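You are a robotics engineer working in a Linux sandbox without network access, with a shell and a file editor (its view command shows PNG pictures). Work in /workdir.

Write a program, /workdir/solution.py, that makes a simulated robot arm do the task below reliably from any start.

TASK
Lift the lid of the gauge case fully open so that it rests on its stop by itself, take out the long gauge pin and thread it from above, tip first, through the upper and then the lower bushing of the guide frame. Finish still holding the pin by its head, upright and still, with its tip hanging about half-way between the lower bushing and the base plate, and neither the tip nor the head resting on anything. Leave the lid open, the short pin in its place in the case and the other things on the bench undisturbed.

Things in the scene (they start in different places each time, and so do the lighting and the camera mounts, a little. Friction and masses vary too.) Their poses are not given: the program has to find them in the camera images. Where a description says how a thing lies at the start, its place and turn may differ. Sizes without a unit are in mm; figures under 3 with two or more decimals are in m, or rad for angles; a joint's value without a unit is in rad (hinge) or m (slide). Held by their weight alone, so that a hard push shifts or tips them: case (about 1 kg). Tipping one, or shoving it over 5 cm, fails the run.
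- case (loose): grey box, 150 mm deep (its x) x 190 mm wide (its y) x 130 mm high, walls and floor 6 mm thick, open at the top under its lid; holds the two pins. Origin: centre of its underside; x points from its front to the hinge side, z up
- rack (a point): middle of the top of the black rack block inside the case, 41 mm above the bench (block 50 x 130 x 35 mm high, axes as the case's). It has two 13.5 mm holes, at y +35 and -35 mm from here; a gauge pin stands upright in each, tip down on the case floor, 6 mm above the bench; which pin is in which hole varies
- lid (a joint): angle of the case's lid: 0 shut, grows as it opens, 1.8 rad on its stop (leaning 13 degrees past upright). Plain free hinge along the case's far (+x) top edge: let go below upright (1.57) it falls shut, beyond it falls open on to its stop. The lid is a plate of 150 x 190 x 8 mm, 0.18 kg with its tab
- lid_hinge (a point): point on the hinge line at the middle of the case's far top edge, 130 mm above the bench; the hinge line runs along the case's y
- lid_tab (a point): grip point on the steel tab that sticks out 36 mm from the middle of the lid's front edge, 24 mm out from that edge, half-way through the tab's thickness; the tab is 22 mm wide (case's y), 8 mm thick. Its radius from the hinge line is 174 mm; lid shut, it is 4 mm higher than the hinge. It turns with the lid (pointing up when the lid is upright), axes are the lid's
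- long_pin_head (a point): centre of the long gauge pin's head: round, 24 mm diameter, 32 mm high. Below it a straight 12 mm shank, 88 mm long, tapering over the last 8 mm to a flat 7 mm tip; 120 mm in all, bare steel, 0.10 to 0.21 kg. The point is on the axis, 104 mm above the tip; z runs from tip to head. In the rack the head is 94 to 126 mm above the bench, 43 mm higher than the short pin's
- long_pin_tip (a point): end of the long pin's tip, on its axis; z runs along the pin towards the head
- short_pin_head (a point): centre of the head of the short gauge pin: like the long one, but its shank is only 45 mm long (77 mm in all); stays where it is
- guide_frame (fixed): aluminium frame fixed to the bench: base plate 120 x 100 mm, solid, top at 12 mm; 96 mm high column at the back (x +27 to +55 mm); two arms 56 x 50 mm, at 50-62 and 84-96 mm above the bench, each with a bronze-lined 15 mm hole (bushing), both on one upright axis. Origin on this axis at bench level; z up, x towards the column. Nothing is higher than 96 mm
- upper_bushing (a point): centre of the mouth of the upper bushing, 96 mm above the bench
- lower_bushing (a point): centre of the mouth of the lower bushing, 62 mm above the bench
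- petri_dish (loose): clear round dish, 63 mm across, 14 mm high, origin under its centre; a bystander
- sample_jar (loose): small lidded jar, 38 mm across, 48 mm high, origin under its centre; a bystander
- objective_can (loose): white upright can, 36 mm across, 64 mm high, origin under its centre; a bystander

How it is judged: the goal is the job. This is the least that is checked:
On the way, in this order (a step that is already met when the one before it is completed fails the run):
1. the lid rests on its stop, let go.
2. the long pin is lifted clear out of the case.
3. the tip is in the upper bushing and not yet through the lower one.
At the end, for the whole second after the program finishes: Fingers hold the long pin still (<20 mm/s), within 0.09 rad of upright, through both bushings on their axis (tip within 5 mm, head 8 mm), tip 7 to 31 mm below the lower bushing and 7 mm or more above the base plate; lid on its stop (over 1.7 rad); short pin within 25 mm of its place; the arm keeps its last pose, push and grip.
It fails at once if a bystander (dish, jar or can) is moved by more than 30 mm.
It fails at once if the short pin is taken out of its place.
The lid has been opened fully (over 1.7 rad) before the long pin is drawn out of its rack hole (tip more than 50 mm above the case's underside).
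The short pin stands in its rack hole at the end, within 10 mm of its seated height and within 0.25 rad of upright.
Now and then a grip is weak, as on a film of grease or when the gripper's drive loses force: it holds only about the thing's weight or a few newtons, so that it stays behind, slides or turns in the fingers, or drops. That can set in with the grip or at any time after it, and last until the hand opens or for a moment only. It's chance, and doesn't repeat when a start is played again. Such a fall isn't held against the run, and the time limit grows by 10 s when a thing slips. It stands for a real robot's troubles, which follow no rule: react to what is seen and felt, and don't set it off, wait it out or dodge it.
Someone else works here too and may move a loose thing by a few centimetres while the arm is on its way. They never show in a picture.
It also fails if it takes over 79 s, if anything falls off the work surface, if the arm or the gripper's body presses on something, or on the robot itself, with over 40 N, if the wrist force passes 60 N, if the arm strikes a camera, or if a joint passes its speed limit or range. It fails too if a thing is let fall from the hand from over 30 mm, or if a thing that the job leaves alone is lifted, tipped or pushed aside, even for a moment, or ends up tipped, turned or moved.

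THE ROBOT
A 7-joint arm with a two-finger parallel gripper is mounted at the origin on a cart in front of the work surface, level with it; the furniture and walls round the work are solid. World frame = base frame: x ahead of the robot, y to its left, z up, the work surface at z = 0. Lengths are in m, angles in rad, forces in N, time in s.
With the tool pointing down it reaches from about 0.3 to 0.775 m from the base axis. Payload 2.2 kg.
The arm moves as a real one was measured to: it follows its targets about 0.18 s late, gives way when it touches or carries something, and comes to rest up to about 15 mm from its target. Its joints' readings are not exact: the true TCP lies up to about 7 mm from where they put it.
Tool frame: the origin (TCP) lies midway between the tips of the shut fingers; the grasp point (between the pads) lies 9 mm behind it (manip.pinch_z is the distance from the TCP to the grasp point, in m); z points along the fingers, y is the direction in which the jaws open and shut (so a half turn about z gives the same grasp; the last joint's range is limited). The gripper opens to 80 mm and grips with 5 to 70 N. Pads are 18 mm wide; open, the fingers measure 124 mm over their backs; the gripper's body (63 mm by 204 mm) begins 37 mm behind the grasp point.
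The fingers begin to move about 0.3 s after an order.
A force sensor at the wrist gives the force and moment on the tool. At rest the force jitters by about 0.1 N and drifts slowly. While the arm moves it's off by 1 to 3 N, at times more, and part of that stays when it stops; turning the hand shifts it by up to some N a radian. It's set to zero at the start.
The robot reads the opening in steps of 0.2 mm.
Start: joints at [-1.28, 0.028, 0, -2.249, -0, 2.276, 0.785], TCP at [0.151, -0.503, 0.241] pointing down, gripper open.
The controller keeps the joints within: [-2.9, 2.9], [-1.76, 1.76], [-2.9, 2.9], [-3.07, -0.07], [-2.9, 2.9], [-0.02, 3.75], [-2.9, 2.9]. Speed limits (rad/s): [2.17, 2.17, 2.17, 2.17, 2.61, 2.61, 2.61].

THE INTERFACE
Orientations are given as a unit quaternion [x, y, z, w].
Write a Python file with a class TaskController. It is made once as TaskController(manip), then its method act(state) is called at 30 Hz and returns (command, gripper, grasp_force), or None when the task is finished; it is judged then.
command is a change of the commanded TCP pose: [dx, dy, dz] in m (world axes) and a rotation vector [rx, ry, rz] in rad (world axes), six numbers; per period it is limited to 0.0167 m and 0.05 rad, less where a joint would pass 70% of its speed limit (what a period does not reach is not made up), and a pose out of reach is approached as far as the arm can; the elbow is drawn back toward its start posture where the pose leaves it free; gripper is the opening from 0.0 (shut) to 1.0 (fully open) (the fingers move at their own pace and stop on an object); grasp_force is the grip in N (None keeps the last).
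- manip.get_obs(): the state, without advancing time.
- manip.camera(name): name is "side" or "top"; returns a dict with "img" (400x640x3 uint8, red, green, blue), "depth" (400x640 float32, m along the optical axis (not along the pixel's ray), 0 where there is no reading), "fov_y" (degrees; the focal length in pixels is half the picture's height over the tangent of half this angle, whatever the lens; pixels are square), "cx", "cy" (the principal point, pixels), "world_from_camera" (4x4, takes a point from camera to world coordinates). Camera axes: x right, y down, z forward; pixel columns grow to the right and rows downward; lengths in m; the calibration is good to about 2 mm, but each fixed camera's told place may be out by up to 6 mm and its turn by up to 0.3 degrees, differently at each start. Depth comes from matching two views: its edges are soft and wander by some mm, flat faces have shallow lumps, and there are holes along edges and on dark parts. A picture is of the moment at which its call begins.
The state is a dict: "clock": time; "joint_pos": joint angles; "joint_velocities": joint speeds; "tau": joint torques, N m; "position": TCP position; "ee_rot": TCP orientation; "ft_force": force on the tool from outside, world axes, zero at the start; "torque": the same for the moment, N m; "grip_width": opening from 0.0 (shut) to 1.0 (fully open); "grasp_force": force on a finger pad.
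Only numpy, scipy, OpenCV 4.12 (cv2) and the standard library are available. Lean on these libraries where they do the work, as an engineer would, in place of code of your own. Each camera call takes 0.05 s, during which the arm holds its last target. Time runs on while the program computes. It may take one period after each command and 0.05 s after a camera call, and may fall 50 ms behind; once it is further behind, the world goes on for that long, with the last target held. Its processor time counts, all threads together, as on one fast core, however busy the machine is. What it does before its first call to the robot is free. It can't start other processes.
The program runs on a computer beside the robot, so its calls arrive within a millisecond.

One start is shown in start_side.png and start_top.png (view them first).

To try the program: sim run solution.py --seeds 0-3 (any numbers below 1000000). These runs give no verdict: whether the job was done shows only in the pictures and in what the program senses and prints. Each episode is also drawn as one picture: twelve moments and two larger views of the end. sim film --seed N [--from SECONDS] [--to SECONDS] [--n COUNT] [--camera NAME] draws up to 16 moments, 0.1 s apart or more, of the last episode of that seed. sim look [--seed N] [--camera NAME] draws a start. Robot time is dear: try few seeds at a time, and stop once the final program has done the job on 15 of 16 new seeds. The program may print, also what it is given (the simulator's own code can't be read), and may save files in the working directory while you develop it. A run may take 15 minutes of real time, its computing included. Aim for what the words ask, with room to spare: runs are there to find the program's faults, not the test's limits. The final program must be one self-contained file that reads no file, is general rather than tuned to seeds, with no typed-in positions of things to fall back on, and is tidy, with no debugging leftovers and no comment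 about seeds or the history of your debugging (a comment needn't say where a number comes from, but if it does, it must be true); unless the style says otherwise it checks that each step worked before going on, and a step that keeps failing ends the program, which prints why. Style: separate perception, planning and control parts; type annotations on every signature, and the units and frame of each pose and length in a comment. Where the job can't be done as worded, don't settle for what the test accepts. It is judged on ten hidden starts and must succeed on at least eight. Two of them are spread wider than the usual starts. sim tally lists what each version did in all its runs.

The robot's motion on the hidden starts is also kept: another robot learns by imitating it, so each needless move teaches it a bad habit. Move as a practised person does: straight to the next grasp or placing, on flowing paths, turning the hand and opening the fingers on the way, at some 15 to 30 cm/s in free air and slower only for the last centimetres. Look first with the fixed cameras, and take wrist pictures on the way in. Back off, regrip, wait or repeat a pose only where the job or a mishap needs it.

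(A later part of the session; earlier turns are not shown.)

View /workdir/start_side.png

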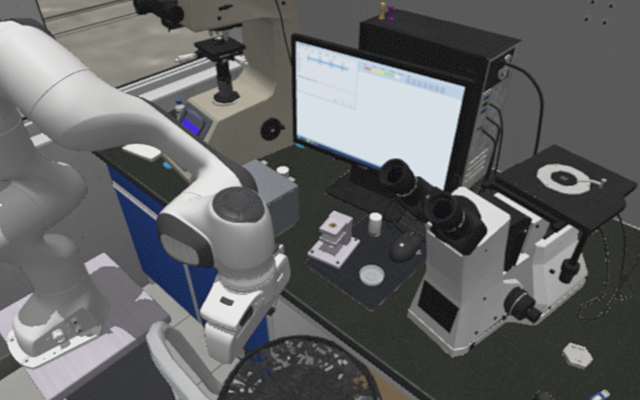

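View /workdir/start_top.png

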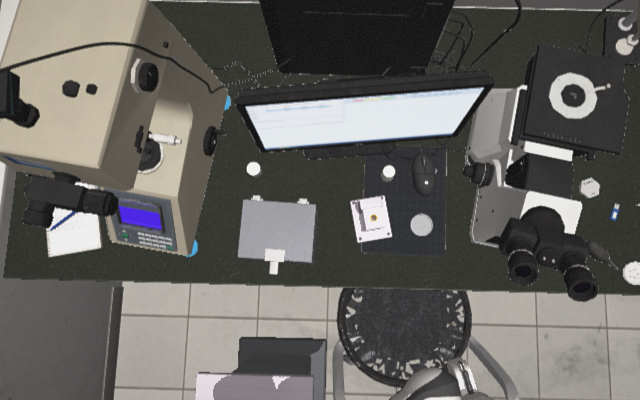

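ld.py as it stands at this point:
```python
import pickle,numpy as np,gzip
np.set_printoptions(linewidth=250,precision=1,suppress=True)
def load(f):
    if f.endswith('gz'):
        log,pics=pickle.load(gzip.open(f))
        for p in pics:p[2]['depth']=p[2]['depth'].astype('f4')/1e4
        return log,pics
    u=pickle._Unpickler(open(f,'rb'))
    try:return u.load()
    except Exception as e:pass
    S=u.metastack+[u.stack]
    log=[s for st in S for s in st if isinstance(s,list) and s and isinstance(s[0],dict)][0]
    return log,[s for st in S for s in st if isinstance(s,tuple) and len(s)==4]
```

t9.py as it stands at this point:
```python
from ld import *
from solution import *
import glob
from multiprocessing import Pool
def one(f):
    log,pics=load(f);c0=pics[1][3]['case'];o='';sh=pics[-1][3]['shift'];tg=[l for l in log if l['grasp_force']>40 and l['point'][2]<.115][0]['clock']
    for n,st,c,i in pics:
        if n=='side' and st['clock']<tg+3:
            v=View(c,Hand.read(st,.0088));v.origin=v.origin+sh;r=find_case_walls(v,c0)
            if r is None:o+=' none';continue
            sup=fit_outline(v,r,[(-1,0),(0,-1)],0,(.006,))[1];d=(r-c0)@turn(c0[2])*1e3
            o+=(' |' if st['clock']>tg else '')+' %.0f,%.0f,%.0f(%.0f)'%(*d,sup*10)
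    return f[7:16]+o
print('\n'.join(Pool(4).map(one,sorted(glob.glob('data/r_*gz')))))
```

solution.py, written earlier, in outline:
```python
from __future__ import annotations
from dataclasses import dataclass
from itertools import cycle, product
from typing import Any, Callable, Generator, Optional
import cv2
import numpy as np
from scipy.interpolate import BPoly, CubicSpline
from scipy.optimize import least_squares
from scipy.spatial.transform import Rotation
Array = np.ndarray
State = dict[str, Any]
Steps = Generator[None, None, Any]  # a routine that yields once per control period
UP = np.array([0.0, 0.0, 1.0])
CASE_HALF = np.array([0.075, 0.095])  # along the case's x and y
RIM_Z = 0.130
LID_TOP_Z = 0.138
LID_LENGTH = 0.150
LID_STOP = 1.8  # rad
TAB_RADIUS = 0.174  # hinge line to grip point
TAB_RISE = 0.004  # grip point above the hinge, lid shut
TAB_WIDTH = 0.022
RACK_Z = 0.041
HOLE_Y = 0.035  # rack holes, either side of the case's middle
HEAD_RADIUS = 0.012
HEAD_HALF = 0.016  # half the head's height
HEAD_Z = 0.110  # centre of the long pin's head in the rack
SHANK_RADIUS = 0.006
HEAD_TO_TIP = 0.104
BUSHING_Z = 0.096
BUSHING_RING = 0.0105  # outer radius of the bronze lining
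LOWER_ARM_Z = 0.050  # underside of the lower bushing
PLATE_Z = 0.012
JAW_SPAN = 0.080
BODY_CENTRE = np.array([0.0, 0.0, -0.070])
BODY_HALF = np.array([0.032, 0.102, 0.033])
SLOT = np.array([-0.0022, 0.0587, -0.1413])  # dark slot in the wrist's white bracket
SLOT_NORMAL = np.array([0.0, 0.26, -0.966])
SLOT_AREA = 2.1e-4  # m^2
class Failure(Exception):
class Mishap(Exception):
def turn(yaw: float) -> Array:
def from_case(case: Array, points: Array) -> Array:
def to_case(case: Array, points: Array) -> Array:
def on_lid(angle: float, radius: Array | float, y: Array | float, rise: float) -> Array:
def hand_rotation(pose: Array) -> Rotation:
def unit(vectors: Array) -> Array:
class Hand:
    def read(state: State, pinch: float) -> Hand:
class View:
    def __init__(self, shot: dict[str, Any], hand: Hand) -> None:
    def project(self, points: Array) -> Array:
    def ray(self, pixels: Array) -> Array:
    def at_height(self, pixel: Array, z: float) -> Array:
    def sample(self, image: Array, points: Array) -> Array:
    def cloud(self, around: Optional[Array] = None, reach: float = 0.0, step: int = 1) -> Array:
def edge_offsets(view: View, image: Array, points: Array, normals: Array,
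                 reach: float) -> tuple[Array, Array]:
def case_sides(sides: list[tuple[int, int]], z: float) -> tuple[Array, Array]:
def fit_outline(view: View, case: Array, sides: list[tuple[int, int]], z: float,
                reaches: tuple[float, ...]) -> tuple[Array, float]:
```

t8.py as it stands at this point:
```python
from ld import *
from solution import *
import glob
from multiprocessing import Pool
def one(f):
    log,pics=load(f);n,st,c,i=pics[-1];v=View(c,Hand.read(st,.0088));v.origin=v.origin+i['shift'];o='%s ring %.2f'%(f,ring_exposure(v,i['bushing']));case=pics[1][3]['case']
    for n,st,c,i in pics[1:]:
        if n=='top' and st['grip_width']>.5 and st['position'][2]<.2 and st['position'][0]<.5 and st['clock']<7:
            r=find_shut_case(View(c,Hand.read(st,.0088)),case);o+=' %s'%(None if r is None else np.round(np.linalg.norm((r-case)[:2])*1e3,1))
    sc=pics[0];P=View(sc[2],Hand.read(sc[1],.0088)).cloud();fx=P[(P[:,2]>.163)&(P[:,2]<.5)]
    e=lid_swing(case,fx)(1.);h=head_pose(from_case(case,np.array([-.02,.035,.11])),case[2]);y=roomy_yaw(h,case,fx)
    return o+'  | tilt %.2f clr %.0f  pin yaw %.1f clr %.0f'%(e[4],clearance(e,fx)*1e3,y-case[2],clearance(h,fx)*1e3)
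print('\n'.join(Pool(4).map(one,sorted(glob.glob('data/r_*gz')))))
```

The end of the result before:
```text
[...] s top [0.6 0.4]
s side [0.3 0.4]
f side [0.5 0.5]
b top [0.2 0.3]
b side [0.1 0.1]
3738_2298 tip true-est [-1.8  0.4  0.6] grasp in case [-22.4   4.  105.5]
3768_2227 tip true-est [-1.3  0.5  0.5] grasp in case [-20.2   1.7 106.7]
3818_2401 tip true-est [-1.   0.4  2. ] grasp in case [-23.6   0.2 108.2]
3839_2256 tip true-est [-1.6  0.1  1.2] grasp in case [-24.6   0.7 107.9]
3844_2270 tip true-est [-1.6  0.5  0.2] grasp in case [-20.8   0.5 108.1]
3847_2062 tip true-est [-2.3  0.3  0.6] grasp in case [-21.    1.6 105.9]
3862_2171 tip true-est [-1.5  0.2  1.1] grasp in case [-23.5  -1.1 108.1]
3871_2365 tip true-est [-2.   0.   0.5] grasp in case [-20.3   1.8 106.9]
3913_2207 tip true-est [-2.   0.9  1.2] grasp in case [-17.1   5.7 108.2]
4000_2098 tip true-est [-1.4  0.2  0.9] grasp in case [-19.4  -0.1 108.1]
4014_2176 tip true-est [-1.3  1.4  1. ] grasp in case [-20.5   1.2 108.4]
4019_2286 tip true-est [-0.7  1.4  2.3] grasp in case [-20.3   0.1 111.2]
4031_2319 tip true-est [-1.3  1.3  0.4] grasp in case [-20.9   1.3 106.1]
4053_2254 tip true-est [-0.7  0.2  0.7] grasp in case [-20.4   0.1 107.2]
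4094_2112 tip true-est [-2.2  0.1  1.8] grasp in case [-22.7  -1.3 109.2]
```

```bash
cd /workdir && cat > u2.py <<'E'
from ld import *
from solution import *
import glob,os
from multiprocessing import Pool
def one(f):
    log,pics=load(f);b=pics[-1][3]['bushing']
    S=[pics[0],[p for p in pics if p[0]=='side'][0],[p for p in pics if p[0]=='side'][3]]
    return f,b,[(p[0],p[1],p[2]) for p in S],pics[-1][3]['shift']
pickle.dump(Pool(4).map(one,sorted(glob.glob('data/r_*gz'))),open('ring.pkl','wb'))
E
cat > u3.py <<'E'
from ld import *
from solution import *
ims=[]
for f,b,S,sh in pickle.load(open('ring.pkl','rb')):
    row=[]
    for n,st,c in S[:2]:
        v=View(c,Hand.read(st,.0088));m=find_bushing(v,b,.04)
        if m is None:m=b-sh
        if n=='top':print(f,(m-b)*1e3,end=' ')
        else:print((b-sh-m)*1e3)
        g=np.arange(-.022,.022,.00025);G=np.stack(np.broadcast_arrays(m[0]+g[None],m[1]-g[:,None],.096),-1)
        im=v.sample(v.rgb,G)[...,::-1].astype('u1').copy()
        for a in np.arange(0,6.28,.3):cv2.circle(im,(int(88+42*np.cos(a)),int(88+42*np.sin(a))),1,(255,0,0))
        cv2.putText(im,f[7:11],(0,14),0,.5,(0,0,255));row.append(im)
    ims.append(np.hstack(row))
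ims+=[ims[0]*0]*(-len(ims)%5)
cv2.imwrite('a.png',np.vstack([np.hstack(ims[i:i+5]) for i in range(0,len(ims),5)]))
E
python u2.py; python u3.py >/dev/null
```

View /workdir/a.png

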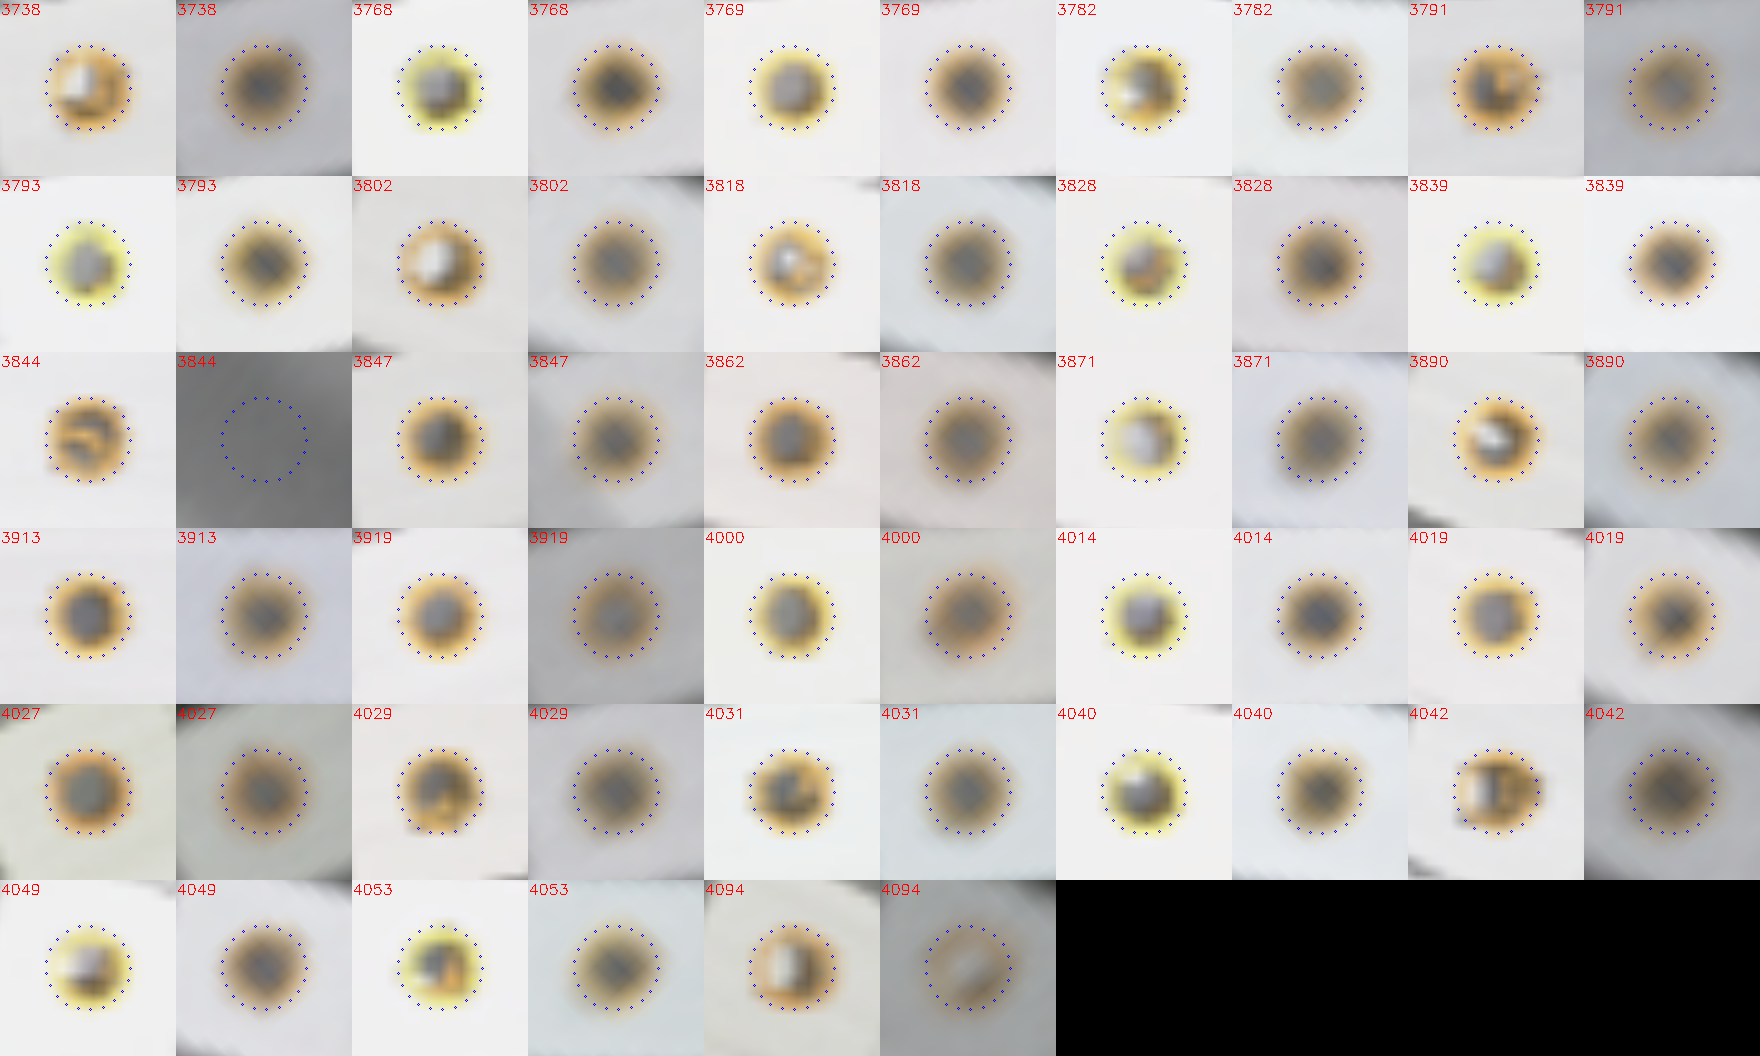

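```bash
cd /workdir && cat > u4.py <<'E'
from ld import *
from solution import *
import glob,os
from multiprocessing import Pool
def one(f):
    log,pics=load(f)
    k=[i for i,l in enumerate(log) if l['grasp_force']>40 and l['point'][2]<.115][0];ax=Hand.read(log[k],.0088).axes
    f0=np.mean([l['ft_force'] for l in log[k-12:k-8]],0);o=f[7:16]
    o+=' Fy '+' '.join('%5.1f'%((np.array(log[k+j]['ft_force'])-f0)@-ax[:,1]) for j in (-4,-2,0,2,5,8,11,14,17))
    o+=' w '+' '.join('%.1f'%(log[k+j]['grip_width']*80) for j in(2,6,12,40))
    o+=' dy %.1f'%((log[k+6]['point']-log[k-8]['point'])@-ax[:,1]*1e3)
    e=log[-1];o+=' endF '+str(e['push'][:2])
    return o
print('\n'.join(Pool(4).map(one,[f for f in sorted(glob.glob('data/r_*gz')) if os.path.getmtime(f)>os.path.getmtime('inj.py')])))
E
python u4.py; python t9.py | cut -c1-200
```

```text
3738_2298 Fy   0.1   0.0  -2.1   0.0  -0.3  -0.4   0.3   0.7   0.3 w 23.0 23.0 23.0 23.0 dy -0.5 endF [0.1 0.3]
3768_2227 Fy  -0.1  -0.1  -0.3  -0.3   0.0  -0.3  -0.6   0.2  -0.8 w 22.8 22.8 22.8 22.8 dy -0.4 endF [-0.3  0. ]
3818_2401 Fy   0.0  -0.2  -0.1   0.1   0.1  -0.2  -0.2  -0.1   0.4 w 22.8 22.8 22.8 22.8 dy -0.2 endF [0.1 0. ]
3839_2256 Fy  -0.3  -0.3  -1.7  -0.4  -0.6  -1.0  -0.4  -0.5  -0.3 w 22.8 23.0 23.5 32.5 dy -0.5 endF [-0.4  0. ]
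3844_2270 Fy   0.3   0.2  -0.8  -0.0   0.5  -0.0  -0.5  -0.3   0.6 w 22.8 22.8 22.8 22.8 dy -0.2 endF [0.  0.1]
3847_2062 Fy   0.1   0.1  -0.4   0.2   0.2   0.1  -0.1   0.1   0.5 w 22.8 22.8 22.8 22.8 dy -0.1 endF [-0.2  0.3]
3862_2171 Fy   0.2   0.0  -0.1  -0.0  -0.1   0.1   0.2   0.3  -0.2 w 22.8 22.8 22.8 22.8 dy -0.3 endF [-0.5 -0.4]
3871_2365 Fy  -0.1  -0.5   0.1   0.2   0.2   0.0   0.6   0.6   0.5 w 22.8 22.8 22.8 22.8 dy 0.1 endF [0.  0.1]
3913_2207 Fy  -1.1  -0.4  -2.9  -0.4  -1.2  -0.8  -0.5  -0.6   0.6 w 23.3 23.3 23.3 23.3 dy -0.4 endF [0.  0.5]
4000_2098 Fy  -0.2  -0.2  -0.2  -0.0  -0.2   0.1   0.5  -0.4   0.5 w 22.8 22.8 22.8 22.8 dy -0.3 endF [-0.3  0.2]
4014_2176 Fy   0.1  -0.1  -2.3   0.2  -0.0  -0.3  -0.7   0.2   0.3 w 22.8 22.8 22.8 22.8 dy -0.4 endF [-0.2 -0. ]
4019_2286 Fy  -0.4  -0.5  -0.3  -0.4  -0.2  -0.4  -0.4  -0.0  -1.1 w 22.8 22.8 22.8 22.8 dy -0.2 endF [-1.4  0.5]
4031_2319 Fy  -0.3  -0.2  -0.4  -0.1  -0.1  -0.2  -0.3  -0.2   0.4 w 22.8 22.8 22.8 22.8 dy -0.2 endF [-0.3 -0.4]
4053_2254 Fy   0.2   0.0   0.2   0.0   0.2  -0.0   0.1  -0.5  -0.4 w 22.8 22.8 22.8 22.8 dy -0.3 endF [-0.3 -0.1]
4094_2112 Fy   0.0   0.1   0.4   0.3   0.4   0.2   0.7   0.9   0.8 w 22.8 22.8 22.8 22.8 dy 0.0 endF [-0.1 -0.2]
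3738_2298 -2,3,7(6) -2,3,3(8) -3,3,-0(9) -1,3,-5(9) -1,3,-6(8) -1,3,2(9) -1,3,5(8) -1,3,5(9) -1,2,0(9) -1,3,10(8) -1,3,4(9) | -1,3,0(9) | -1,3,2(9) | -1,3,2(9)
3768_2227 -1,2,19(6) -1,2,3(8) -1,2,1(8) 0,2,-6(8) -0,2,-9(8) 0,1,-7(8) 0,2,0(8) 0,1,-7(8) -0,1,-7(7) -0,1,3(8) 0,1,2(7) | 1,2,-1(7) | 1,2,1(8) | 1,2,-3(8)
3769_2226 -2,2,11(8) -2,2,4(8) -2,2,7(8) -2,2,0(8) -2,2,-5(7) -2,2,-3(7) -2,3,0(7) -2,2,-1(8) -2,3,7(8) -2,3,1(8) -2,3,3(8) | -2,3,6(7) | -2,3,5(8) | -2,3,1(8)
3782_2114 1,-1,-3(6) -0,-1,-3(9) -1,-1,-1(8) -0,-0,1(8) 0,1,4(8) 0,2,16(8) 0,2,15(8) 1,2,12(8) 1,2,15(9) 1,2,19(7) 1,2,28(8) | 1,1,0(8) | 2,1,16(8) | 2,1,20(8) | 2,2,20(8)
3791_2220 -1,0,19(7) 0,-0,5(8) 1,0,13(8) 3,1,-2(9) 3,2,-5(8) 3,2,2(8) 3,2,-1(8) 3,2,3(8) 3,2,1(8) 3,2,2(8) 3,2,2(8) | 3,2,7(8) | 3,2,5(8) | 3,2,4(8) | 3,2,5(8)
3793_2178 -1,3,13(5) -1,3,1(7) -1,3,7(8) -0,3,4(8) -1,3,0(8) -0,3,1(8) 0,3,-1(8) -0,3,2(8) -0,3,-2(7) -1,3,3(7) -1,4,-0(8) | -1,3,2(7) | -1,3,-3(8) | -0,3,-4(8) | -0,3,-4(6)
3802_2193 -3,-1,9(6) -3,-1,3(8) -3,-1,4(9) -3,0,-4(9) -2,1,2(9) -2,0,0(8) -2,1,-6(9) -2,1,-1(9) -2,1,5(9) -2,0,5(9) -2,1,1(9) | -2,1,2(9) | -2,1,2(9) | -2,1,1(9) | -2,1,1(9)
3818_2401 -0,-0,8(7) -1,-0,5(9) -1,0,6(9) -1,0,-2(9) -1,0,-2(9) -1,0,4(8) -1,0,-0(8) -1,0,4(9) -1,0,-1(8) -1,0,-3(9) -1,0,2(8) | -0,1,2(9) | -0,0,-3(8) | -0,0,-1(9)
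3828_2334 1,0,14(6) 2,1,6(7) 2,1,9(7) 2,1,-10(8) 3,3,4(8) 3,3,8(7) 3,3,8(8) 3,3,7(8) 3,3,6(8) 3,3,7(7) 3,3,10(7) | 3,3,-1(7) | 4,3,1(7) | 4,3,-0(6)
3839_2256 -2,2,4(8) -2,2,11(8) -2,2,11(8) -2,2,9(8) -2,3,11(8) -1,2,10(8) -1,2,6(7) -1,2,6(7) -1,3,6(8) -1,2,9(7) -1,2,8(8) | -1,2,9(8) | -1,2,7(8) | -1,2,-1(8) | -1,2,10(8) | -1,2,7(8)
3844_2270 0,0,10(4) 0,0,0(8) -0,0,-8(8) 2,1,-3(8) 2,1,6(8) 3,1,7(8) 3,1,4(8) 3,2,6(8) 3,1,9(8) 3,1,3(8) 3,1,-0(7)
3847_2062 -0,1,12(6) -0,0,-3(8) -0,1,-2(8) 2,1,-12(9) 2,0,-9(8) 2,1,-6(9) 2,0,-7(9) 2,1,-11(9) 2,0,-7(9) 2,1,-13(9) 2,1,-10(9) | 2,1,-8(9) | 2,0,-5(9) | 2,1,-11(8)
3862_2171 -3,-1,18(6) -2,-2,10(8) -2,-1,4(8) -0,-1,-3(7) -1,-1,-7(7) -0,-1,-11(8) -1,-1,-7(7) -1,-1,-14(7) -1,-1,-9(7) -0,-1,-5(8) -0,-1,-8(8) | -0,-1,-10(7) | -0,-1,-7(7) | -0,-1,-9(8)
3871_2365 0,1,-9(6) 0,-1,-4(6) 0,1,-7(6) 1,1,6(6) 1,0,-3(6) 1,0,3(6) 1,0,1(6) 1,-1,-1(6) 1,-0,-5(6) 1,0,3(7) 1,-0,1(6) | 1,-1,-4(7) | 1,-1,-3(6) | 1,-0,2(5)
3890_2237 -0,-1,11(8) -1,-1,10(8) -1,-1,-2(6) 1,0,-14(8) 1,-0,-15(8) 2,0,-7(8) 2,1,1(8) 2,1,-0(8) 2,1,4(8) 2,1,-1(8) | 2,1,0(8) | 2,1,4(8) | 2,1,-5(7) | 2,1,1(7) | 2,1,2(7)
3913_2207 -1,3,31(5) 1,3,-2(3) 1,3,-8(4) 2,3,-3(3) 2,4,0(3) 2,3,-0(4) 2,4,1(4) 3,3,5(4) 2,4,2(4) 2,1,1(4) 2,4,2(3) | 2,1,-2(4) | 3,2,0(4) | 2,2,-1(3)
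3919_2215 -0,2,3(5) -1,2,-0(9) -1,2,1(9) 1,3,-11(9) 1,3,-5(9) 2,3,0(9) 1,3,3(9) 2,3,7(8) 2,3,1(10) 2,3,1(9) 2,3,0(9) | 2,3,-2(9) | 2,3,-6(9) | 2,3,-6(9) | 2,3,-3(9)
4000_2098 -1,-1,-2(6) -1,-1,-1(6) -1,0,2(5) -0,-0,-7(6) -0,-0,0(5) -0,-3,-13(5) -0,-0,-5(6) -0,-0,-8(5) 1,-1,-15(5) 1,-2,-5(5) 1,-1,-9(6) 1,-1,-12(6) 1,-0,-6(6) 1,0,-4(4) 1,0,-10(4) 1,-0,-8(5) | 2,-0,
4014_2176 -2,1,28(6) -1,1,-3(8) -1,1,-2(8) 1,1,7(8) 1,1,9(8) 1,1,15(8) 1,1,10(8) 1,1,10(8) 1,1,1(7) 1,0,12(8) 1,0,26(9) | 2,1,7(8) | 1,1,11(8) | 1,1,7(7)
4019_2286 -1,0,-4(5) -0,0,-8(4) -0,0,-9(5) 1,0,0(6) 1,0,-4(5) 1,0,-7(5) 1,-0,-4(5) 1,0,-3(5) 1,0,-2(6) 1,0,-9(5) 1,0,-9(5) | 1,0,-5(5) | 1,-0,-2(5) | 1,0,-8(6)
4027_2162 -0,1,-9(8) -0,0,-5(8) -1,0,-7(9) -0,1,-14(8) -0,1,-10(8) -0,1,-4(9) 0,1,-4(8) 0,2,-3(9) 0,2,-4(9) 0,2,1(9) | 1,2,-3(9) | -0,2,1(9) | 1,1,4(9) | 0,2,-4(9)
4029_2055 0,-2,5(7) 0,-1,-2(9) -0,-2,6(8) 2,-0,-17(9) 2,-1,-17(9) 2,-1,-15(9) 2,0,-9(9) 1,0,-10(9) 2,0,-5(9) 2,-0,-5(9) | 2,-0,-3(8) | 2,-0,-6(9) | 2,-0,1(9) | 2,0,-4(9)
4031_2319 -1,1,12(7) -1,0,3(9) -1,0,1(9) 2,1,-5(8) 2,1,-7(8) 2,1,-2(8) 2,1,-4(9) 2,1,-4(8) 2,1,-1(9) 2,1,-5(9) 2,1,-1(9) | 2,0,-15(8) | 2,-0,-11(9) | 2,-0,-11(9)
4040_2073 1,2,-2(8) 1,2,-5(8) -0,2,2(8) 3,4,1(9) 3,4,5(9) 3,4,3(8) 3,4,3(8) 3,4,7(8) 3,4,3(8) 3,4,2(8) 3,4,5(8) | 5,9,1(7) | 4,9,-9(7) | 4,10,-10(7) | 4,10,2(8) | 5,9,0(8)
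4042_2242 1,-1,-7(8) -1,-1,-4(8) -1,0,6(8) 1,0,-9(6) 2,1,-5(7) 2,2,-11(8) 2,2,6(8) 2,1,-4(8) 2,1,-3(7) 2,1,14(7) | 2,1,-1(7) | 2,1,-4(6) | 3,-0,-9(8) | 3,0,-5(7) | 3,0,-9(8)
4049_2180 -2,2,7(6) -2,2,4(9) -2,2,-1(8) -2,2,-9(9) -1,2,-4(9) -2,2,-1(9) -2,2,-7(9) -2,2,-3(9) -1,2,-1(9) -2,2,-8(9) -2,2,-4(8) | -1,2,-1(9) | -2,2,-1(8) | -1,3,-4(9) | -2,2,-3(9)
4053_2254 -1,-1,0(6) -1,-1,2(9) -1,-1,7(9) 1,-0,0(9) 1,-0,-0(9) 1,-1,2(9) 1,-0,7(9) 1,-1,-4(8) 1,-1,1(9) 1,-1,-2(9) 1,-0,0(9) | 1,-0,2(9) | 1,-1,-1(9) | 1,-0,-3(9)
4094_2112 0,-2,8(5) 0,-2,4(9) 0,-2,0(9) 2,-2,-1(9) 2,-2,1(9) 2,-2,3(9) 2,-2,4(9) 2,-2,0(9) 2,-2,0(9) 2,-2,-0(9) 2,-2,4(9) | 2,-2,2(9) | 2,-2,-3(9) | 2,-2,1(9)
```

```bash
cd /workdir && cp solution.py sol_v5.py && cat > u5.py <<'E'
from ld import *
from solution import *
import glob,os
from multiprocessing import Pool
def one(f):
    log,pics=load(f)
    S=[p for p in pics if p[0]=='side' and p[1]['grasp_force']>40 and p[1]['position'][2]>.19][:6]
    return [(f[7:16],st,c,i,S[0][3]['pin']) for n,st,c,i in S]
pickle.dump(sum(Pool(4).map(one,sorted(glob.glob('data/r_*gz'))),[]),open('held.pkl','wb'))
E
python u5.py
cat > u6.py <<'E'
from ld import *
from solution import *
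def shank2(pin):
    along=np.arange(0.035,HEAD_TO_TIP-0.008,0.002);across=np.arange(-.033,.0331,.00025)
    strip=pin.view.sample(pin.view.rgb,pin.head+np.stack(np.meshgrid(across,along),-1)@pin.plane)
    strip=cv2.blur(strip,(9,3))
    def sh(d):return np.roll(strip,-round(d/.00025),axis=1)
    L=np.linalg.norm(sh(-.0042)-sh(-.0078),axis=-1);R=np.linalg.norm(sh(.0042)-sh(.0078),axis=-1)
    if MODE==0:sc=np.sqrt(np.minimum(L,R).clip(max=60))
    elif MODE==1:sc=(L.clip(max=60)*R.clip(max=60))**.25
    elif MODE==2:
        l=sh(-.0042)-sh(-.0078);r=sh(.0042)-sh(.0078);sc=(l*r).sum(-1).clip(0,3600)**.25
    elif MODE==3:
        m=(sh(-.003)+sh(0)+sh(.003))/3;l=m-sh(-.009);r=m-sh(.009);sc=(l*r).sum(-1).clip(0,3600)**.25
    elif MODE==4:
        m=(sh(-.003)+sh(0)+sh(.003))/3;l=m-sh(-.009);r=m-sh(.009);sc=np.sqrt(np.minimum(np.linalg.norm(l,axis=-1),np.linalg.norm(r,axis=-1)).clip(max=60))*((l*r).sum(-1)>0)
    ends=np.stack(np.meshgrid(np.arange(-.009,.0091,.0005),np.arange(-.021,.0211,.0005)),-1).reshape(-1,2);share=along/HEAD_TO_TIP
    x=np.outer(ends[:,0],1-share)+np.outer(ends[:,1],share)
    s=sc[np.arange(len(along)),np.rint((x+.033)/.00025).astype(int)].mean(1);k=s.argmax()
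    far=abs(x-x[k]).min(1)>.005
    return ends[k],s[k]-s[far].max()
for f,st,c,i,pin in pickle.load(open('held.pkl','rb')):
    v=View(c,Hand.read(st,.0088));v.origin=v.origin+i['shift'];p=Silhouette(v,v.hand.point+i['offset']+v.hand.axes@pin[:3],v.hand.axes@pin_axis(pin))
    e=find_shank(p);o='%s %5.1f  %s'%(f,st['clock'],'   none    ' if e is None else '%5.1f %5.1f'%tuple(e*1e3))
    for MODE in (0,2,3,4):
        e,c=shank2(p);o+=' | %5.1f %5.1f (%.1f)'%(*e*1e3,c)
    print(o)
E
python u6.py
```

```text
3738_2298  11.6   -0.3   1.0 |   1.0  -0.5 (3.2) |   0.0   0.5 (3.5) |   0.5   0.0 (5.9) |   2.0  -1.5 (6.2)
3738_2298  11.8    0.7  -2.2 |   0.5  -2.0 (3.4) |   0.0  -2.0 (3.4) |  -1.0  -1.5 (6.1) |  -1.0  -1.5 (6.4)
3738_2298  11.9   -1.0  -2.7 |  -1.0  -2.0 (3.6) |  -1.5  -2.0 (3.9) |  -0.5  -2.0 (5.3) |  -0.5  -2.0 (5.8)
3768_2227  11.8    0.7   0.8 |   2.0   0.0 (3.5) |   2.0   0.0 (3.4) |   1.5   0.0 (4.6) |   0.5   0.0 (4.9)
3768_2227  12.0    0.7   0.3 |   0.0   0.0 (3.8) |   0.0   0.0 (3.6) |   0.0   0.0 (5.0) |   1.0  -0.5 (5.4)
3768_2227  12.2    0.2   0.0 |   0.0   0.0 (3.5) |   0.0   0.0 (3.0) |   0.0   0.0 (4.4) |   1.0  -0.5 (5.1)
Traceback (most recent call last):
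  File "/workdir/u6.py", line 23, in <module>
    v=View(c,Hand.read(st,.0088));v.origin=v.origin+i['shift'];p=Silhouette(v,v.hand.point+i['offset']+v.hand.axes@pin[:3],v.hand.axes@pin_axis(pin))
                                                                                                                           ~~~~~~~~~~~^~~~~~~~~~~~~~
ValueError: matmul: Input operand 1 has a mismatch in its core dimension 0, with gufunc signature (n?,k),(k,m?)->(n?,m?) (size 2 is different from 3)
```

```bash
cd /workdir && sed -i 's/^    v=View(c,Hand.read(st,.0088));v.origin/    pin=pin if len(pin)==5 else np.array([0,0,-.003,0,0.])\n&/' u6.py && python u6.py
```

```text
3738_2298  11.6   -0.3   1.0 |   1.0  -0.5 (3.2) |   0.0   0.5 (3.5) |   0.5   0.0 (5.9) |   2.0  -1.5 (6.2)
3738_2298  11.8    0.7  -2.2 |   0.5  -2.0 (3.4) |   0.0  -2.0 (3.4) |  -1.0  -1.5 (6.1) |  -1.0  -1.5 (6.4)
3738_2298  11.9   -1.0  -2.7 |  -1.0  -2.0 (3.6) |  -1.5  -2.0 (3.9) |  -0.5  -2.0 (5.3) |  -0.5  -2.0 (5.8)
3768_2227  11.8    0.7   0.8 |   2.0   0.0 (3.5) |   2.0   0.0 (3.4) |   1.5   0.0 (4.6) |   0.5   0.0 (4.9)
3768_2227  12.0    0.7   0.3 |   0.0   0.0 (3.8) |   0.0   0.0 (3.6) |   0.0   0.0 (5.0) |   1.0  -0.5 (5.4)
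3768_2227  12.2    0.2   0.0 |   0.0   0.0 (3.5) |   0.0   0.0 (3.0) |   0.0   0.0 (4.4) |   1.0  -0.5 (5.1)
3769_2226  12.2   -2.0   1.3 |   0.0   0.5 (2.3) |  -1.0   0.5 (2.4) |  -0.5   0.0 (4.3) |  -0.5  -0.5 (4.9)
3769_2226  12.5   -1.5  -0.7 |  -1.5   0.0 (3.4) |  -1.0  -0.5 (3.2) |  -0.5  -0.5 (3.9) |  -0.5  -0.5 (5.1)
3769_2226  12.7   -1.3  -0.2 |  -1.0  -0.5 (3.8) |  -1.0  -0.5 (3.5) |  -1.0  -0.5 (5.5) |  -1.5  -0.5 (5.9)
3769_2226  12.9    0.5  -2.0 |  -1.0  -1.0 (3.9) |  -1.0  -1.0 (3.6) |  -1.0  -1.0 (5.2) |  -2.0  -0.5 (5.9)
3782_2114  11.5     none     |   9.0   0.0 (0.8) |  -8.0 -17.0 (0.3) |  -4.0  20.0 (0.3) |  -5.0   3.0 (0.1)
3782_2114  11.8   -0.3   1.0 |   0.5   0.0 (4.1) |   1.0   0.0 (3.7) |   0.5   0.0 (4.7) |   0.5   0.0 (6.1)
3782_2114  11.9   -0.8   0.8 |  -1.0   1.0 (3.8) |   0.0   0.5 (3.9) |   0.5   0.0 (6.2) |   1.0  -0.5 (6.6)
3782_2114  12.2   -0.0   0.8 |   0.5   1.0 (3.7) |   0.5   1.0 (4.2) |   0.0   1.5 (6.3) |   0.0   1.0 (6.7)
3791_2220  11.5    2.7   5.0 |   1.0   5.0 (3.5) |   3.0   4.5 (4.2) |   6.0   1.5 (4.8) |   6.5   3.0 (5.8)
3791_2220  11.8    5.2   4.0 |   5.5   4.5 (4.8) |   5.0   4.5 (4.7) |   6.0   1.5 (5.7) |   4.0   2.5 (2.7)
3791_2220  12.0    3.7   5.8 |   4.0   5.5 (4.5) |   4.0   5.5 (4.2) |   5.0   2.0 (4.9) |   7.5   2.5 (6.7)
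3791_2220  12.3    3.7   5.5 |   4.5   5.5 (4.8) |   4.5   5.0 (5.0) |   8.0   2.0 (6.1) |   6.0   3.0 (6.5)
3793_2178  11.6     none     |  -8.5  -7.5 (0.6) |   3.0   1.5 (0.1) |   1.5   2.5 (1.3) |   2.0   2.0 (1.4)
3793_2178  11.9    3.7   0.3 |   2.5   0.5 (0.1) |   3.5   0.0 (0.2) |   9.0  13.5 (0.1) |   9.0  14.0 (0.4)
3793_2178  12.0    2.7   0.5 |   4.0   0.0 (1.9) |   3.0   0.0 (2.7) |   3.5  -0.5 (3.4) |   1.0   0.0 (3.7)
3793_2178  12.3    3.5  -0.5 |   4.0  -1.0 (2.3) |   3.0  -0.5 (1.8) |   2.0   0.0 (2.4) |   1.5   0.0 (3.2)
3802_2193  11.3    1.0   1.3 |   1.5   0.0 (3.0) |   1.5   1.0 (3.0) |   2.0   1.5 (5.2) |   4.0   1.5 (5.3)
3802_2193  11.6   -1.5  -1.0 |  -2.0  -1.0 (4.3) |  -1.5  -1.5 (3.9) |   0.0  -4.0 (4.4) |   1.5  -3.5 (6.7)
3802_2193  11.7   -2.3  -1.2 |  -1.5  -1.5 (4.1) |  -1.5  -1.5 (3.9) |   0.0  -4.5 (4.0) |   1.0  -4.0 (6.1)
3802_2193  12.0   -0.3  -1.5 |  -1.0  -1.0 (4.4) |   0.0  -1.0 (4.6) |   4.5  -4.0 (5.4) |   3.5  -3.0 (6.3)
3818_2401  11.5   -0.8   0.5 |  -0.5   0.5 (3.0) |  -0.5   0.5 (2.9) |  -0.5   0.5 (5.8) |   1.0  -0.5 (6.2)
3818_2401  11.7   -3.0  -1.2 |  -2.0  -1.5 (2.8) |  -2.0  -1.5 (2.9) |  -2.0  -1.5 (5.8) |   0.0  -1.5 (6.2)
3818_2401  11.8   -3.3  -2.0 |  -3.0  -2.0 (3.6) |  -3.0  -2.0 (3.8) |  -3.0  -2.0 (5.3) |  -3.0  -1.5 (5.9)
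3828_2334  12.1    2.0   0.5 |   1.0   1.0 (2.2) |   0.0   1.5 (2.2) |   1.0   1.5 (4.8) |   1.0   1.5 (5.5)
3828_2334  12.4   -0.5  -1.7 |  -1.0  -0.5 (3.6) |  -1.0  -0.5 (3.3) |  -1.5  -0.5 (5.6) |  -1.0  -1.0 (6.1)
3828_2334  12.5   -2.0  -0.5 |  -1.5  -1.0 (4.0) |  -1.5  -1.0 (4.0) |  -2.0  -0.5 (5.4) |  -1.5  -1.0 (6.0)
3828_2334  12.8    0.2  -2.5 |   0.0  -2.5 (3.6) |  -1.0  -1.5 (3.8) |  -1.0  -2.0 (5.3) |  -1.5  -1.5 (5.6)
3839_2256  15.2    0.2   0.0 |   0.0  -1.0 (3.4) |   0.0  -0.5 (3.5) |  -0.5  -0.5 (4.9) |  -0.5  -0.5 (5.7)
3839_2256  15.5   -1.3  -2.0 |  -1.0  -1.5 (3.6) |  -1.0  -1.5 (3.0) |  -1.0  -1.5 (5.4) |  -1.0  -1.5 (5.8)
3839_2256  15.6   -0.5  -1.7 |  -1.5  -1.0 (3.5) |  -2.0  -0.5 (3.2) |  -2.0  -1.0 (5.4) |  -1.5  -1.0 (6.0)
3844_2270  14.4    5.5  -0.7 |   8.5  -4.0 (2.0) |   8.5  -4.5 (2.1) |   9.0  -3.5 (3.1) |   9.0  -3.5 (3.3)
3844_2270  14.5    5.2  -0.5 |   3.5  -0.5 (2.0) |   4.5  -0.5 (2.4) |   5.5  -0.5 (3.3) |   4.5  -0.5 (3.8)
3844_2270  14.7    3.5   0.0 |   2.5   0.0 (2.0) |   3.5  -0.5 (2.7) |   4.5  -1.5 (3.6) |   4.5  -1.0 (3.9)
3844_2270  16.4    1.0  -1.0 |   2.0  -1.0 (1.6) |   1.0  -1.0 (2.2) |   2.5  -2.5 (3.2) |   2.5  -2.0 (3.0)
3844_2270  16.5    3.7  -2.2 |   2.5  -1.5 (1.7) |   3.0  -2.0 (2.4) |   3.0  -2.5 (3.5) |   2.5  -2.0 (3.6)
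3844_2270  16.7    3.0  -2.2 |   2.0  -1.5 (1.6) |   2.5  -2.0 (2.5) |   2.0  -2.5 (3.2) |   2.5  -2.5 (3.6)
3847_2062  11.5    6.2  -1.5 |  -4.5   1.5 (0.5) |  -9.0   1.0 (1.5) |   5.0  -1.0 (2.6) |   2.5   1.0 (2.2)
3847_2062  11.7   -0.5   0.8 |  -1.0   1.0 (1.4) |  -1.0   1.0 (1.0) |  -1.0   0.5 (1.3) |  -1.0   0.5 (2.0)
3847_2062  11.8   -0.0   1.3 |   1.5   0.5 (3.3) |   1.0   0.5 (3.3) |   1.0   0.0 (5.4) |   0.5   0.5 (6.2)
3862_2171  11.0   -0.8  -1.0 |  -1.5   0.0 (3.4) |   0.0  -1.0 (3.4) |   0.0  -1.0 (4.8) |  -0.5  -1.0 (5.3)
3862_2171  11.1   -0.0   0.8 |   1.0   0.0 (1.1) |  -0.5   1.0 (2.5) |  -1.5  -0.5 (4.2) |  -3.5   0.5 (4.2)
3862_2171  11.3   -1.0  -1.0 |  -1.0  -1.0 (2.1) |  -1.5  -0.5 (3.5) |  -1.0   0.5 (4.9) |  -0.5   1.0 (4.5)
3871_2365  11.2    2.0   1.5 |   1.5   1.5 (1.7) |   7.0   0.0 (1.7) |   7.0  -0.5 (2.0) |   7.0  -0.5 (2.4)
3871_2365  11.4     none     |   1.5   0.5 (0.5) |  -4.0 -14.0 (0.8) |  -4.5 -14.0 (0.8) |  -4.5 -14.0 (0.7)
3871_2365  11.5     none     |   3.5   1.5 (0.6) |  -5.5   2.0 (0.5) |   9.0  -1.0 (0.7) |  -3.0   1.0 (1.2)
3890_2237  10.9     none     |   0.0  -2.5 (1.7) |   0.5  -3.0 (2.0) |  -1.0  -2.0 (2.8) |  -2.5  -0.5 (3.3)
3890_2237  11.8     none     |  -5.5   1.0 (1.0) |   7.0  -2.5 (0.6) |   7.0  -3.0 (0.2) |   8.0  -3.5 (0.5)
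3890_2237  12.0     none     |  -7.0  -0.5 (0.4) |   0.5  12.0 (0.2) |  -6.0 -13.0 (0.1) |  -6.0 -13.0 (0.5)
3890_2237  12.2   -3.8  -2.2 |  -7.0  -1.0 (1.6) |  -4.5  -2.0 (1.9) |  -4.5  -1.0 (0.5) |  -4.0  -1.5 (0.5)
3890_2237  12.6   -0.5  -2.2 |  -0.5  -2.0 (0.9) |   0.0  -2.5 (0.8) |   2.0  -5.0 (0.3) |   1.0  -3.5 (1.0)
3913_2207  11.2    1.2  -0.5 |   1.0   0.0 (2.8) |   1.5  -0.5 (3.2) |   2.0  -1.0 (4.2) |   2.0  -1.5 (4.8)
3913_2207  11.3    0.5   3.5 |   1.0   3.5 (1.7) |  -6.0  11.5 (1.6) |  -8.0  12.5 (2.2) |   4.5  -0.5 (2.3)
3913_2207  11.5     none     |   4.5   0.5 (0.9) |   4.0   0.0 (0.3) |   4.0  -0.5 (0.5) |   4.0  -0.5 (0.9)
3913_2207  13.0     none     |   3.5  -1.0 (0.1) |   3.5  -1.5 (0.9) |   2.5  -0.5 (1.9) |   2.5  -0.5 (2.1)
3913_2207  13.2     none     |   4.0  -2.0 (0.7) |   3.0  -1.0 (1.5) |   5.5  -2.5 (2.3) |   5.0  -2.0 (2.7)
3913_2207  13.3     none     |   8.5  -2.5 (1.0) |   4.0  -1.5 (1.1) |   5.5  -2.5 (1.8) |   5.0  -2.0 (2.2)
3919_2215  11.1     none     |   1.0   1.5 (0.7) |   8.0  -1.0 (0.1) |  -9.0 -11.5 (0.1) |   0.5   0.5 (0.2)
3919_2215  11.4    1.2   0.3 |   0.0   0.0 (1.3) |   0.5  -0.5 (1.3) |   1.0  -1.0 (1.0) |   1.0  -1.5 (1.6)
3919_2215  11.5    1.0  -0.5 |   1.0  -0.5 (3.7) |   0.5  -0.5 (3.9) |   0.0  -0.5 (4.4) |   0.5  -0.5 (5.2)
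3919_2215  11.8    1.5  -1.2 |   1.5  -0.5 (3.8) |   2.0  -0.5 (3.7) |   1.0   0.0 (5.9) |   1.0   0.0 (6.3)
4000_2098  16.0     none     |   2.0   4.0 (1.6) |   5.5   2.0 (1.5) |   4.0   2.5 (2.1) |   4.0   2.5 (2.5)
4000_2098  16.2     none     |   3.0   2.0 (0.7) |  -6.0 -10.0 (0.6) |  -1.5 -13.5 (0.0) |   3.0   2.5 (0.4)
4000_2098  16.4  -11.0 -16.7 |   2.5   1.5 (0.4) |  -7.5  -8.0 (0.4) |  -9.0   3.0 (0.7) |  -9.0   3.5 (1.1)
4014_2176  11.1    2.0   4.5 |   3.0   4.0 (1.9) |   7.0  -2.0 (0.5) |  -3.5  11.0 (1.1) |   6.0   0.5 (1.6)
4014_2176  11.3    4.0  -1.0 |   5.0  -1.0 (1.9) |  -2.0   1.0 (1.3) |  -3.0   1.5 (2.2) |  -3.0   1.5 (2.5)
4014_2176  11.4    1.2   0.0 |   1.5   0.0 (2.1) |   1.5   0.0 (3.1) |   1.5  -0.5 (4.5) |   1.5  -1.0 (5.2)
4019_2286  11.6    8.2  11.8 |   7.5  12.5 (0.3) |   9.0  10.5 (0.3) |   9.0  10.0 (0.4) |   0.5  -1.5 (0.0)
4019_2286  11.8     none     |   0.5   0.0 (0.3) |  -3.5   5.5 (1.4) |  -1.5   3.5 (2.3) |  -1.5   3.5 (2.2)
4019_2286  11.9     none     |   1.5   2.5 (0.9) |  -1.5   6.0 (0.7) |  -4.5   8.5 (0.5) |  -3.5   7.5 (0.7)
4019_2286  13.2     none     |  -0.5   1.0 (1.4) |  -3.5  -3.5 (0.2) |  -6.0  -3.0 (0.2) |  -6.0  -2.5 (0.4)
4019_2286  13.4     none     |  -0.5   1.5 (1.5) |  -4.5  -2.0 (0.3) |  -6.0  -3.5 (0.1) |  -6.0  -3.0 (0.2)
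4019_2286  13.5     none     |  -1.0   2.0 (1.3) |   4.0   4.5 (0.1) |   2.5   7.0 (0.1) |  -6.5  -2.0 (0.0)
4027_2162  10.8     none     |   4.5   3.0 (0.2) |   2.5   4.0 (1.1) |   4.5   3.0 (1.5) |   4.5   3.0 (2.1)
4027_2162  12.3    3.2   1.8 |   6.0   1.5 (1.2) |  -0.5   3.5 (2.2) |   4.5   2.5 (2.4) |   9.0   3.5 (2.1)
4027_2162  12.5    4.5   2.3 |   4.0   2.5 (2.5) |   4.0   2.5 (1.8) |   4.5   2.0 (2.4) |   5.0   2.0 (3.3)
4027_2162  12.7    4.0   2.5 |   4.0   2.5 (3.8) |   4.5   2.0 (3.9) |   5.0   1.0 (5.6) |   3.0   2.5 (6.6)
4027_2162  13.1    4.2   3.0 |   3.5   3.5 (4.0) |   4.0   3.0 (3.8) |   4.5   2.5 (5.7) |   4.5   2.5 (5.9)
4029_2055  10.7     none     |   0.0   0.0 (1.8) |  -1.5   0.5 (1.7) |   1.5  -1.0 (2.7) |   1.5  -1.0 (3.2)
4029_2055  12.1   -0.3  -1.5 |  -8.0   0.0 (0.4) |  -6.5   0.0 (1.6) |  -0.5  -1.5 (0.4) |   5.5  10.0 (0.1)
4029_2055  12.3    1.0   0.5 |   2.5   0.5 (3.6) |   1.0   1.0 (3.9) |   3.0  -1.0 (5.4) |   2.0  -0.5 (6.5)
4029_2055  12.5    1.0   0.8 |   2.0   1.0 (4.2) |   2.0   0.5 (4.5) |   3.0  -1.5 (4.7) |   1.0   0.0 (6.2)
4029_2055  12.9    1.5   0.0 |   3.0  -0.5 (4.0) |   2.0   0.0 (3.8) |   4.0  -2.0 (5.0) |   4.5  -1.0 (6.1)
4031_2319  11.9   -1.3  -0.7 |   0.0  -0.5 (3.8) |  -0.5  -1.0 (4.4) |   3.0  -3.5 (5.8) |   1.5  -2.0 (6.5)
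4031_2319  12.2    1.2   0.5 |   1.0   1.0 (4.9) |   1.0   0.5 (4.8) |   2.5  -2.0 (3.5) |   1.0  -0.5 (6.2)
4031_2319  12.3    1.0   0.8 |   0.0   2.0 (4.6) |   0.0   1.5 (4.6) |   5.5  -2.0 (4.8) |   1.5   0.0 (6.2)
4040_2073  14.5     none     |  -9.0  -2.0 (0.1) |  -9.0  -0.5 (0.8) |  -8.0  -0.5 (1.2) |  -8.5  -0.5 (0.9)
4040_2073  14.7     none     |   7.0   7.0 (1.5) |   7.0   8.5 (1.7) |   8.0   9.5 (2.1) |   7.5  11.5 (2.4)
4040_2073  14.9    7.5   9.5 |   8.5   9.5 (2.7) |   6.5  10.0 (2.0) |   6.5  10.0 (3.5) |   7.5   9.0 (3.4)
4040_2073  15.2    8.5   9.0 |   8.0  10.0 (2.4) |   8.5   9.5 (2.1) |   7.5  10.0 (3.2) |   8.0   9.5 (4.0)
4042_2242  10.6     none     |   3.0   0.0 (1.0) |   4.0  -0.5 (1.3) |   2.0   0.0 (2.5) |   2.0   0.0 (2.6)
4042_2242  11.5     none     |  -9.0 -12.0 (0.0) |  -9.0 -12.5 (0.8) |   9.0  -9.0 (0.2) |   9.0  -8.5 (0.5)
4042_2242  11.7    2.0   1.3 |   2.5   1.0 (0.8) |   2.5   1.0 (0.6) |   2.0   1.5 (0.7) |   2.0   1.5 (0.9)
4042_2242  11.9    2.5   1.5 |   2.5   1.0 (3.5) |   2.0   1.5 (3.2) |   2.5   1.0 (5.3) |   2.0   1.0 (6.0)
4042_2242  12.4    0.5   4.3 |  -1.0   5.5 (2.5) |   0.5   4.5 (2.3) |   3.5   1.0 (4.2) |   3.5   1.0 (4.7)
4049_2180  11.6    0.5   0.8 |   0.5   1.0 (1.7) |   0.5   0.5 (1.7) |   1.0   0.0 (1.4) |   0.5   0.5 (2.3)
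4049_2180  11.8    1.2  -0.7 |   0.0  -0.5 (3.6) |  -0.5  -0.5 (3.5) |   0.0  -1.0 (5.8) |   0.0  -1.5 (6.3)
4049_2180  12.0    1.5  -1.7 |  -0.5  -1.0 (4.1) |   0.5  -1.5 (3.7) |  -0.5  -1.0 (4.6) |  -0.5  -1.0 (5.6)
4049_2180  12.3    1.7  -1.7 |   0.5  -1.0 (4.0) |   0.0  -0.5 (3.6) |   0.5  -1.0 (5.3) |   1.0  -1.5 (6.0)
4053_2254  11.2     none     |   4.0   0.0 (0.8) |   1.5   3.5 (0.2) |   0.5   4.0 (0.4) |   0.5   4.0 (0.6)
4053_2254  11.4     none     |  -9.0 -14.0 (0.2) |  -9.0 -14.0 (0.2) |  -9.0 -12.5 (0.2) |   5.5  -2.0 (0.3)
4053_2254  11.5   -0.0   2.5 |  -2.5   2.5 (1.1) |   0.0   2.0 (2.1) |   1.5   2.0 (1.1) |   0.5   2.5 (0.5)
4094_2112  11.4   -0.8  -2.7 |  -1.5  -2.5 (3.7) |  -1.0  -2.5 (4.5) |   2.0  -3.5 (5.5) |  -1.5  -1.0 (6.2)
4094_2112  11.5    0.7   1.0 |   2.0  -3.0 (3.3) |   2.0  -2.5 (3.9) |   5.5  -5.0 (4.7) |   3.5  -4.0 (5.1)
4094_2112  11.7    0.7   0.3 |   2.5  -2.5 (3.5) |   1.5  -3.0 (1.7) |   8.0  -5.0 (4.1) |   6.5  -4.0 (4.6)
```

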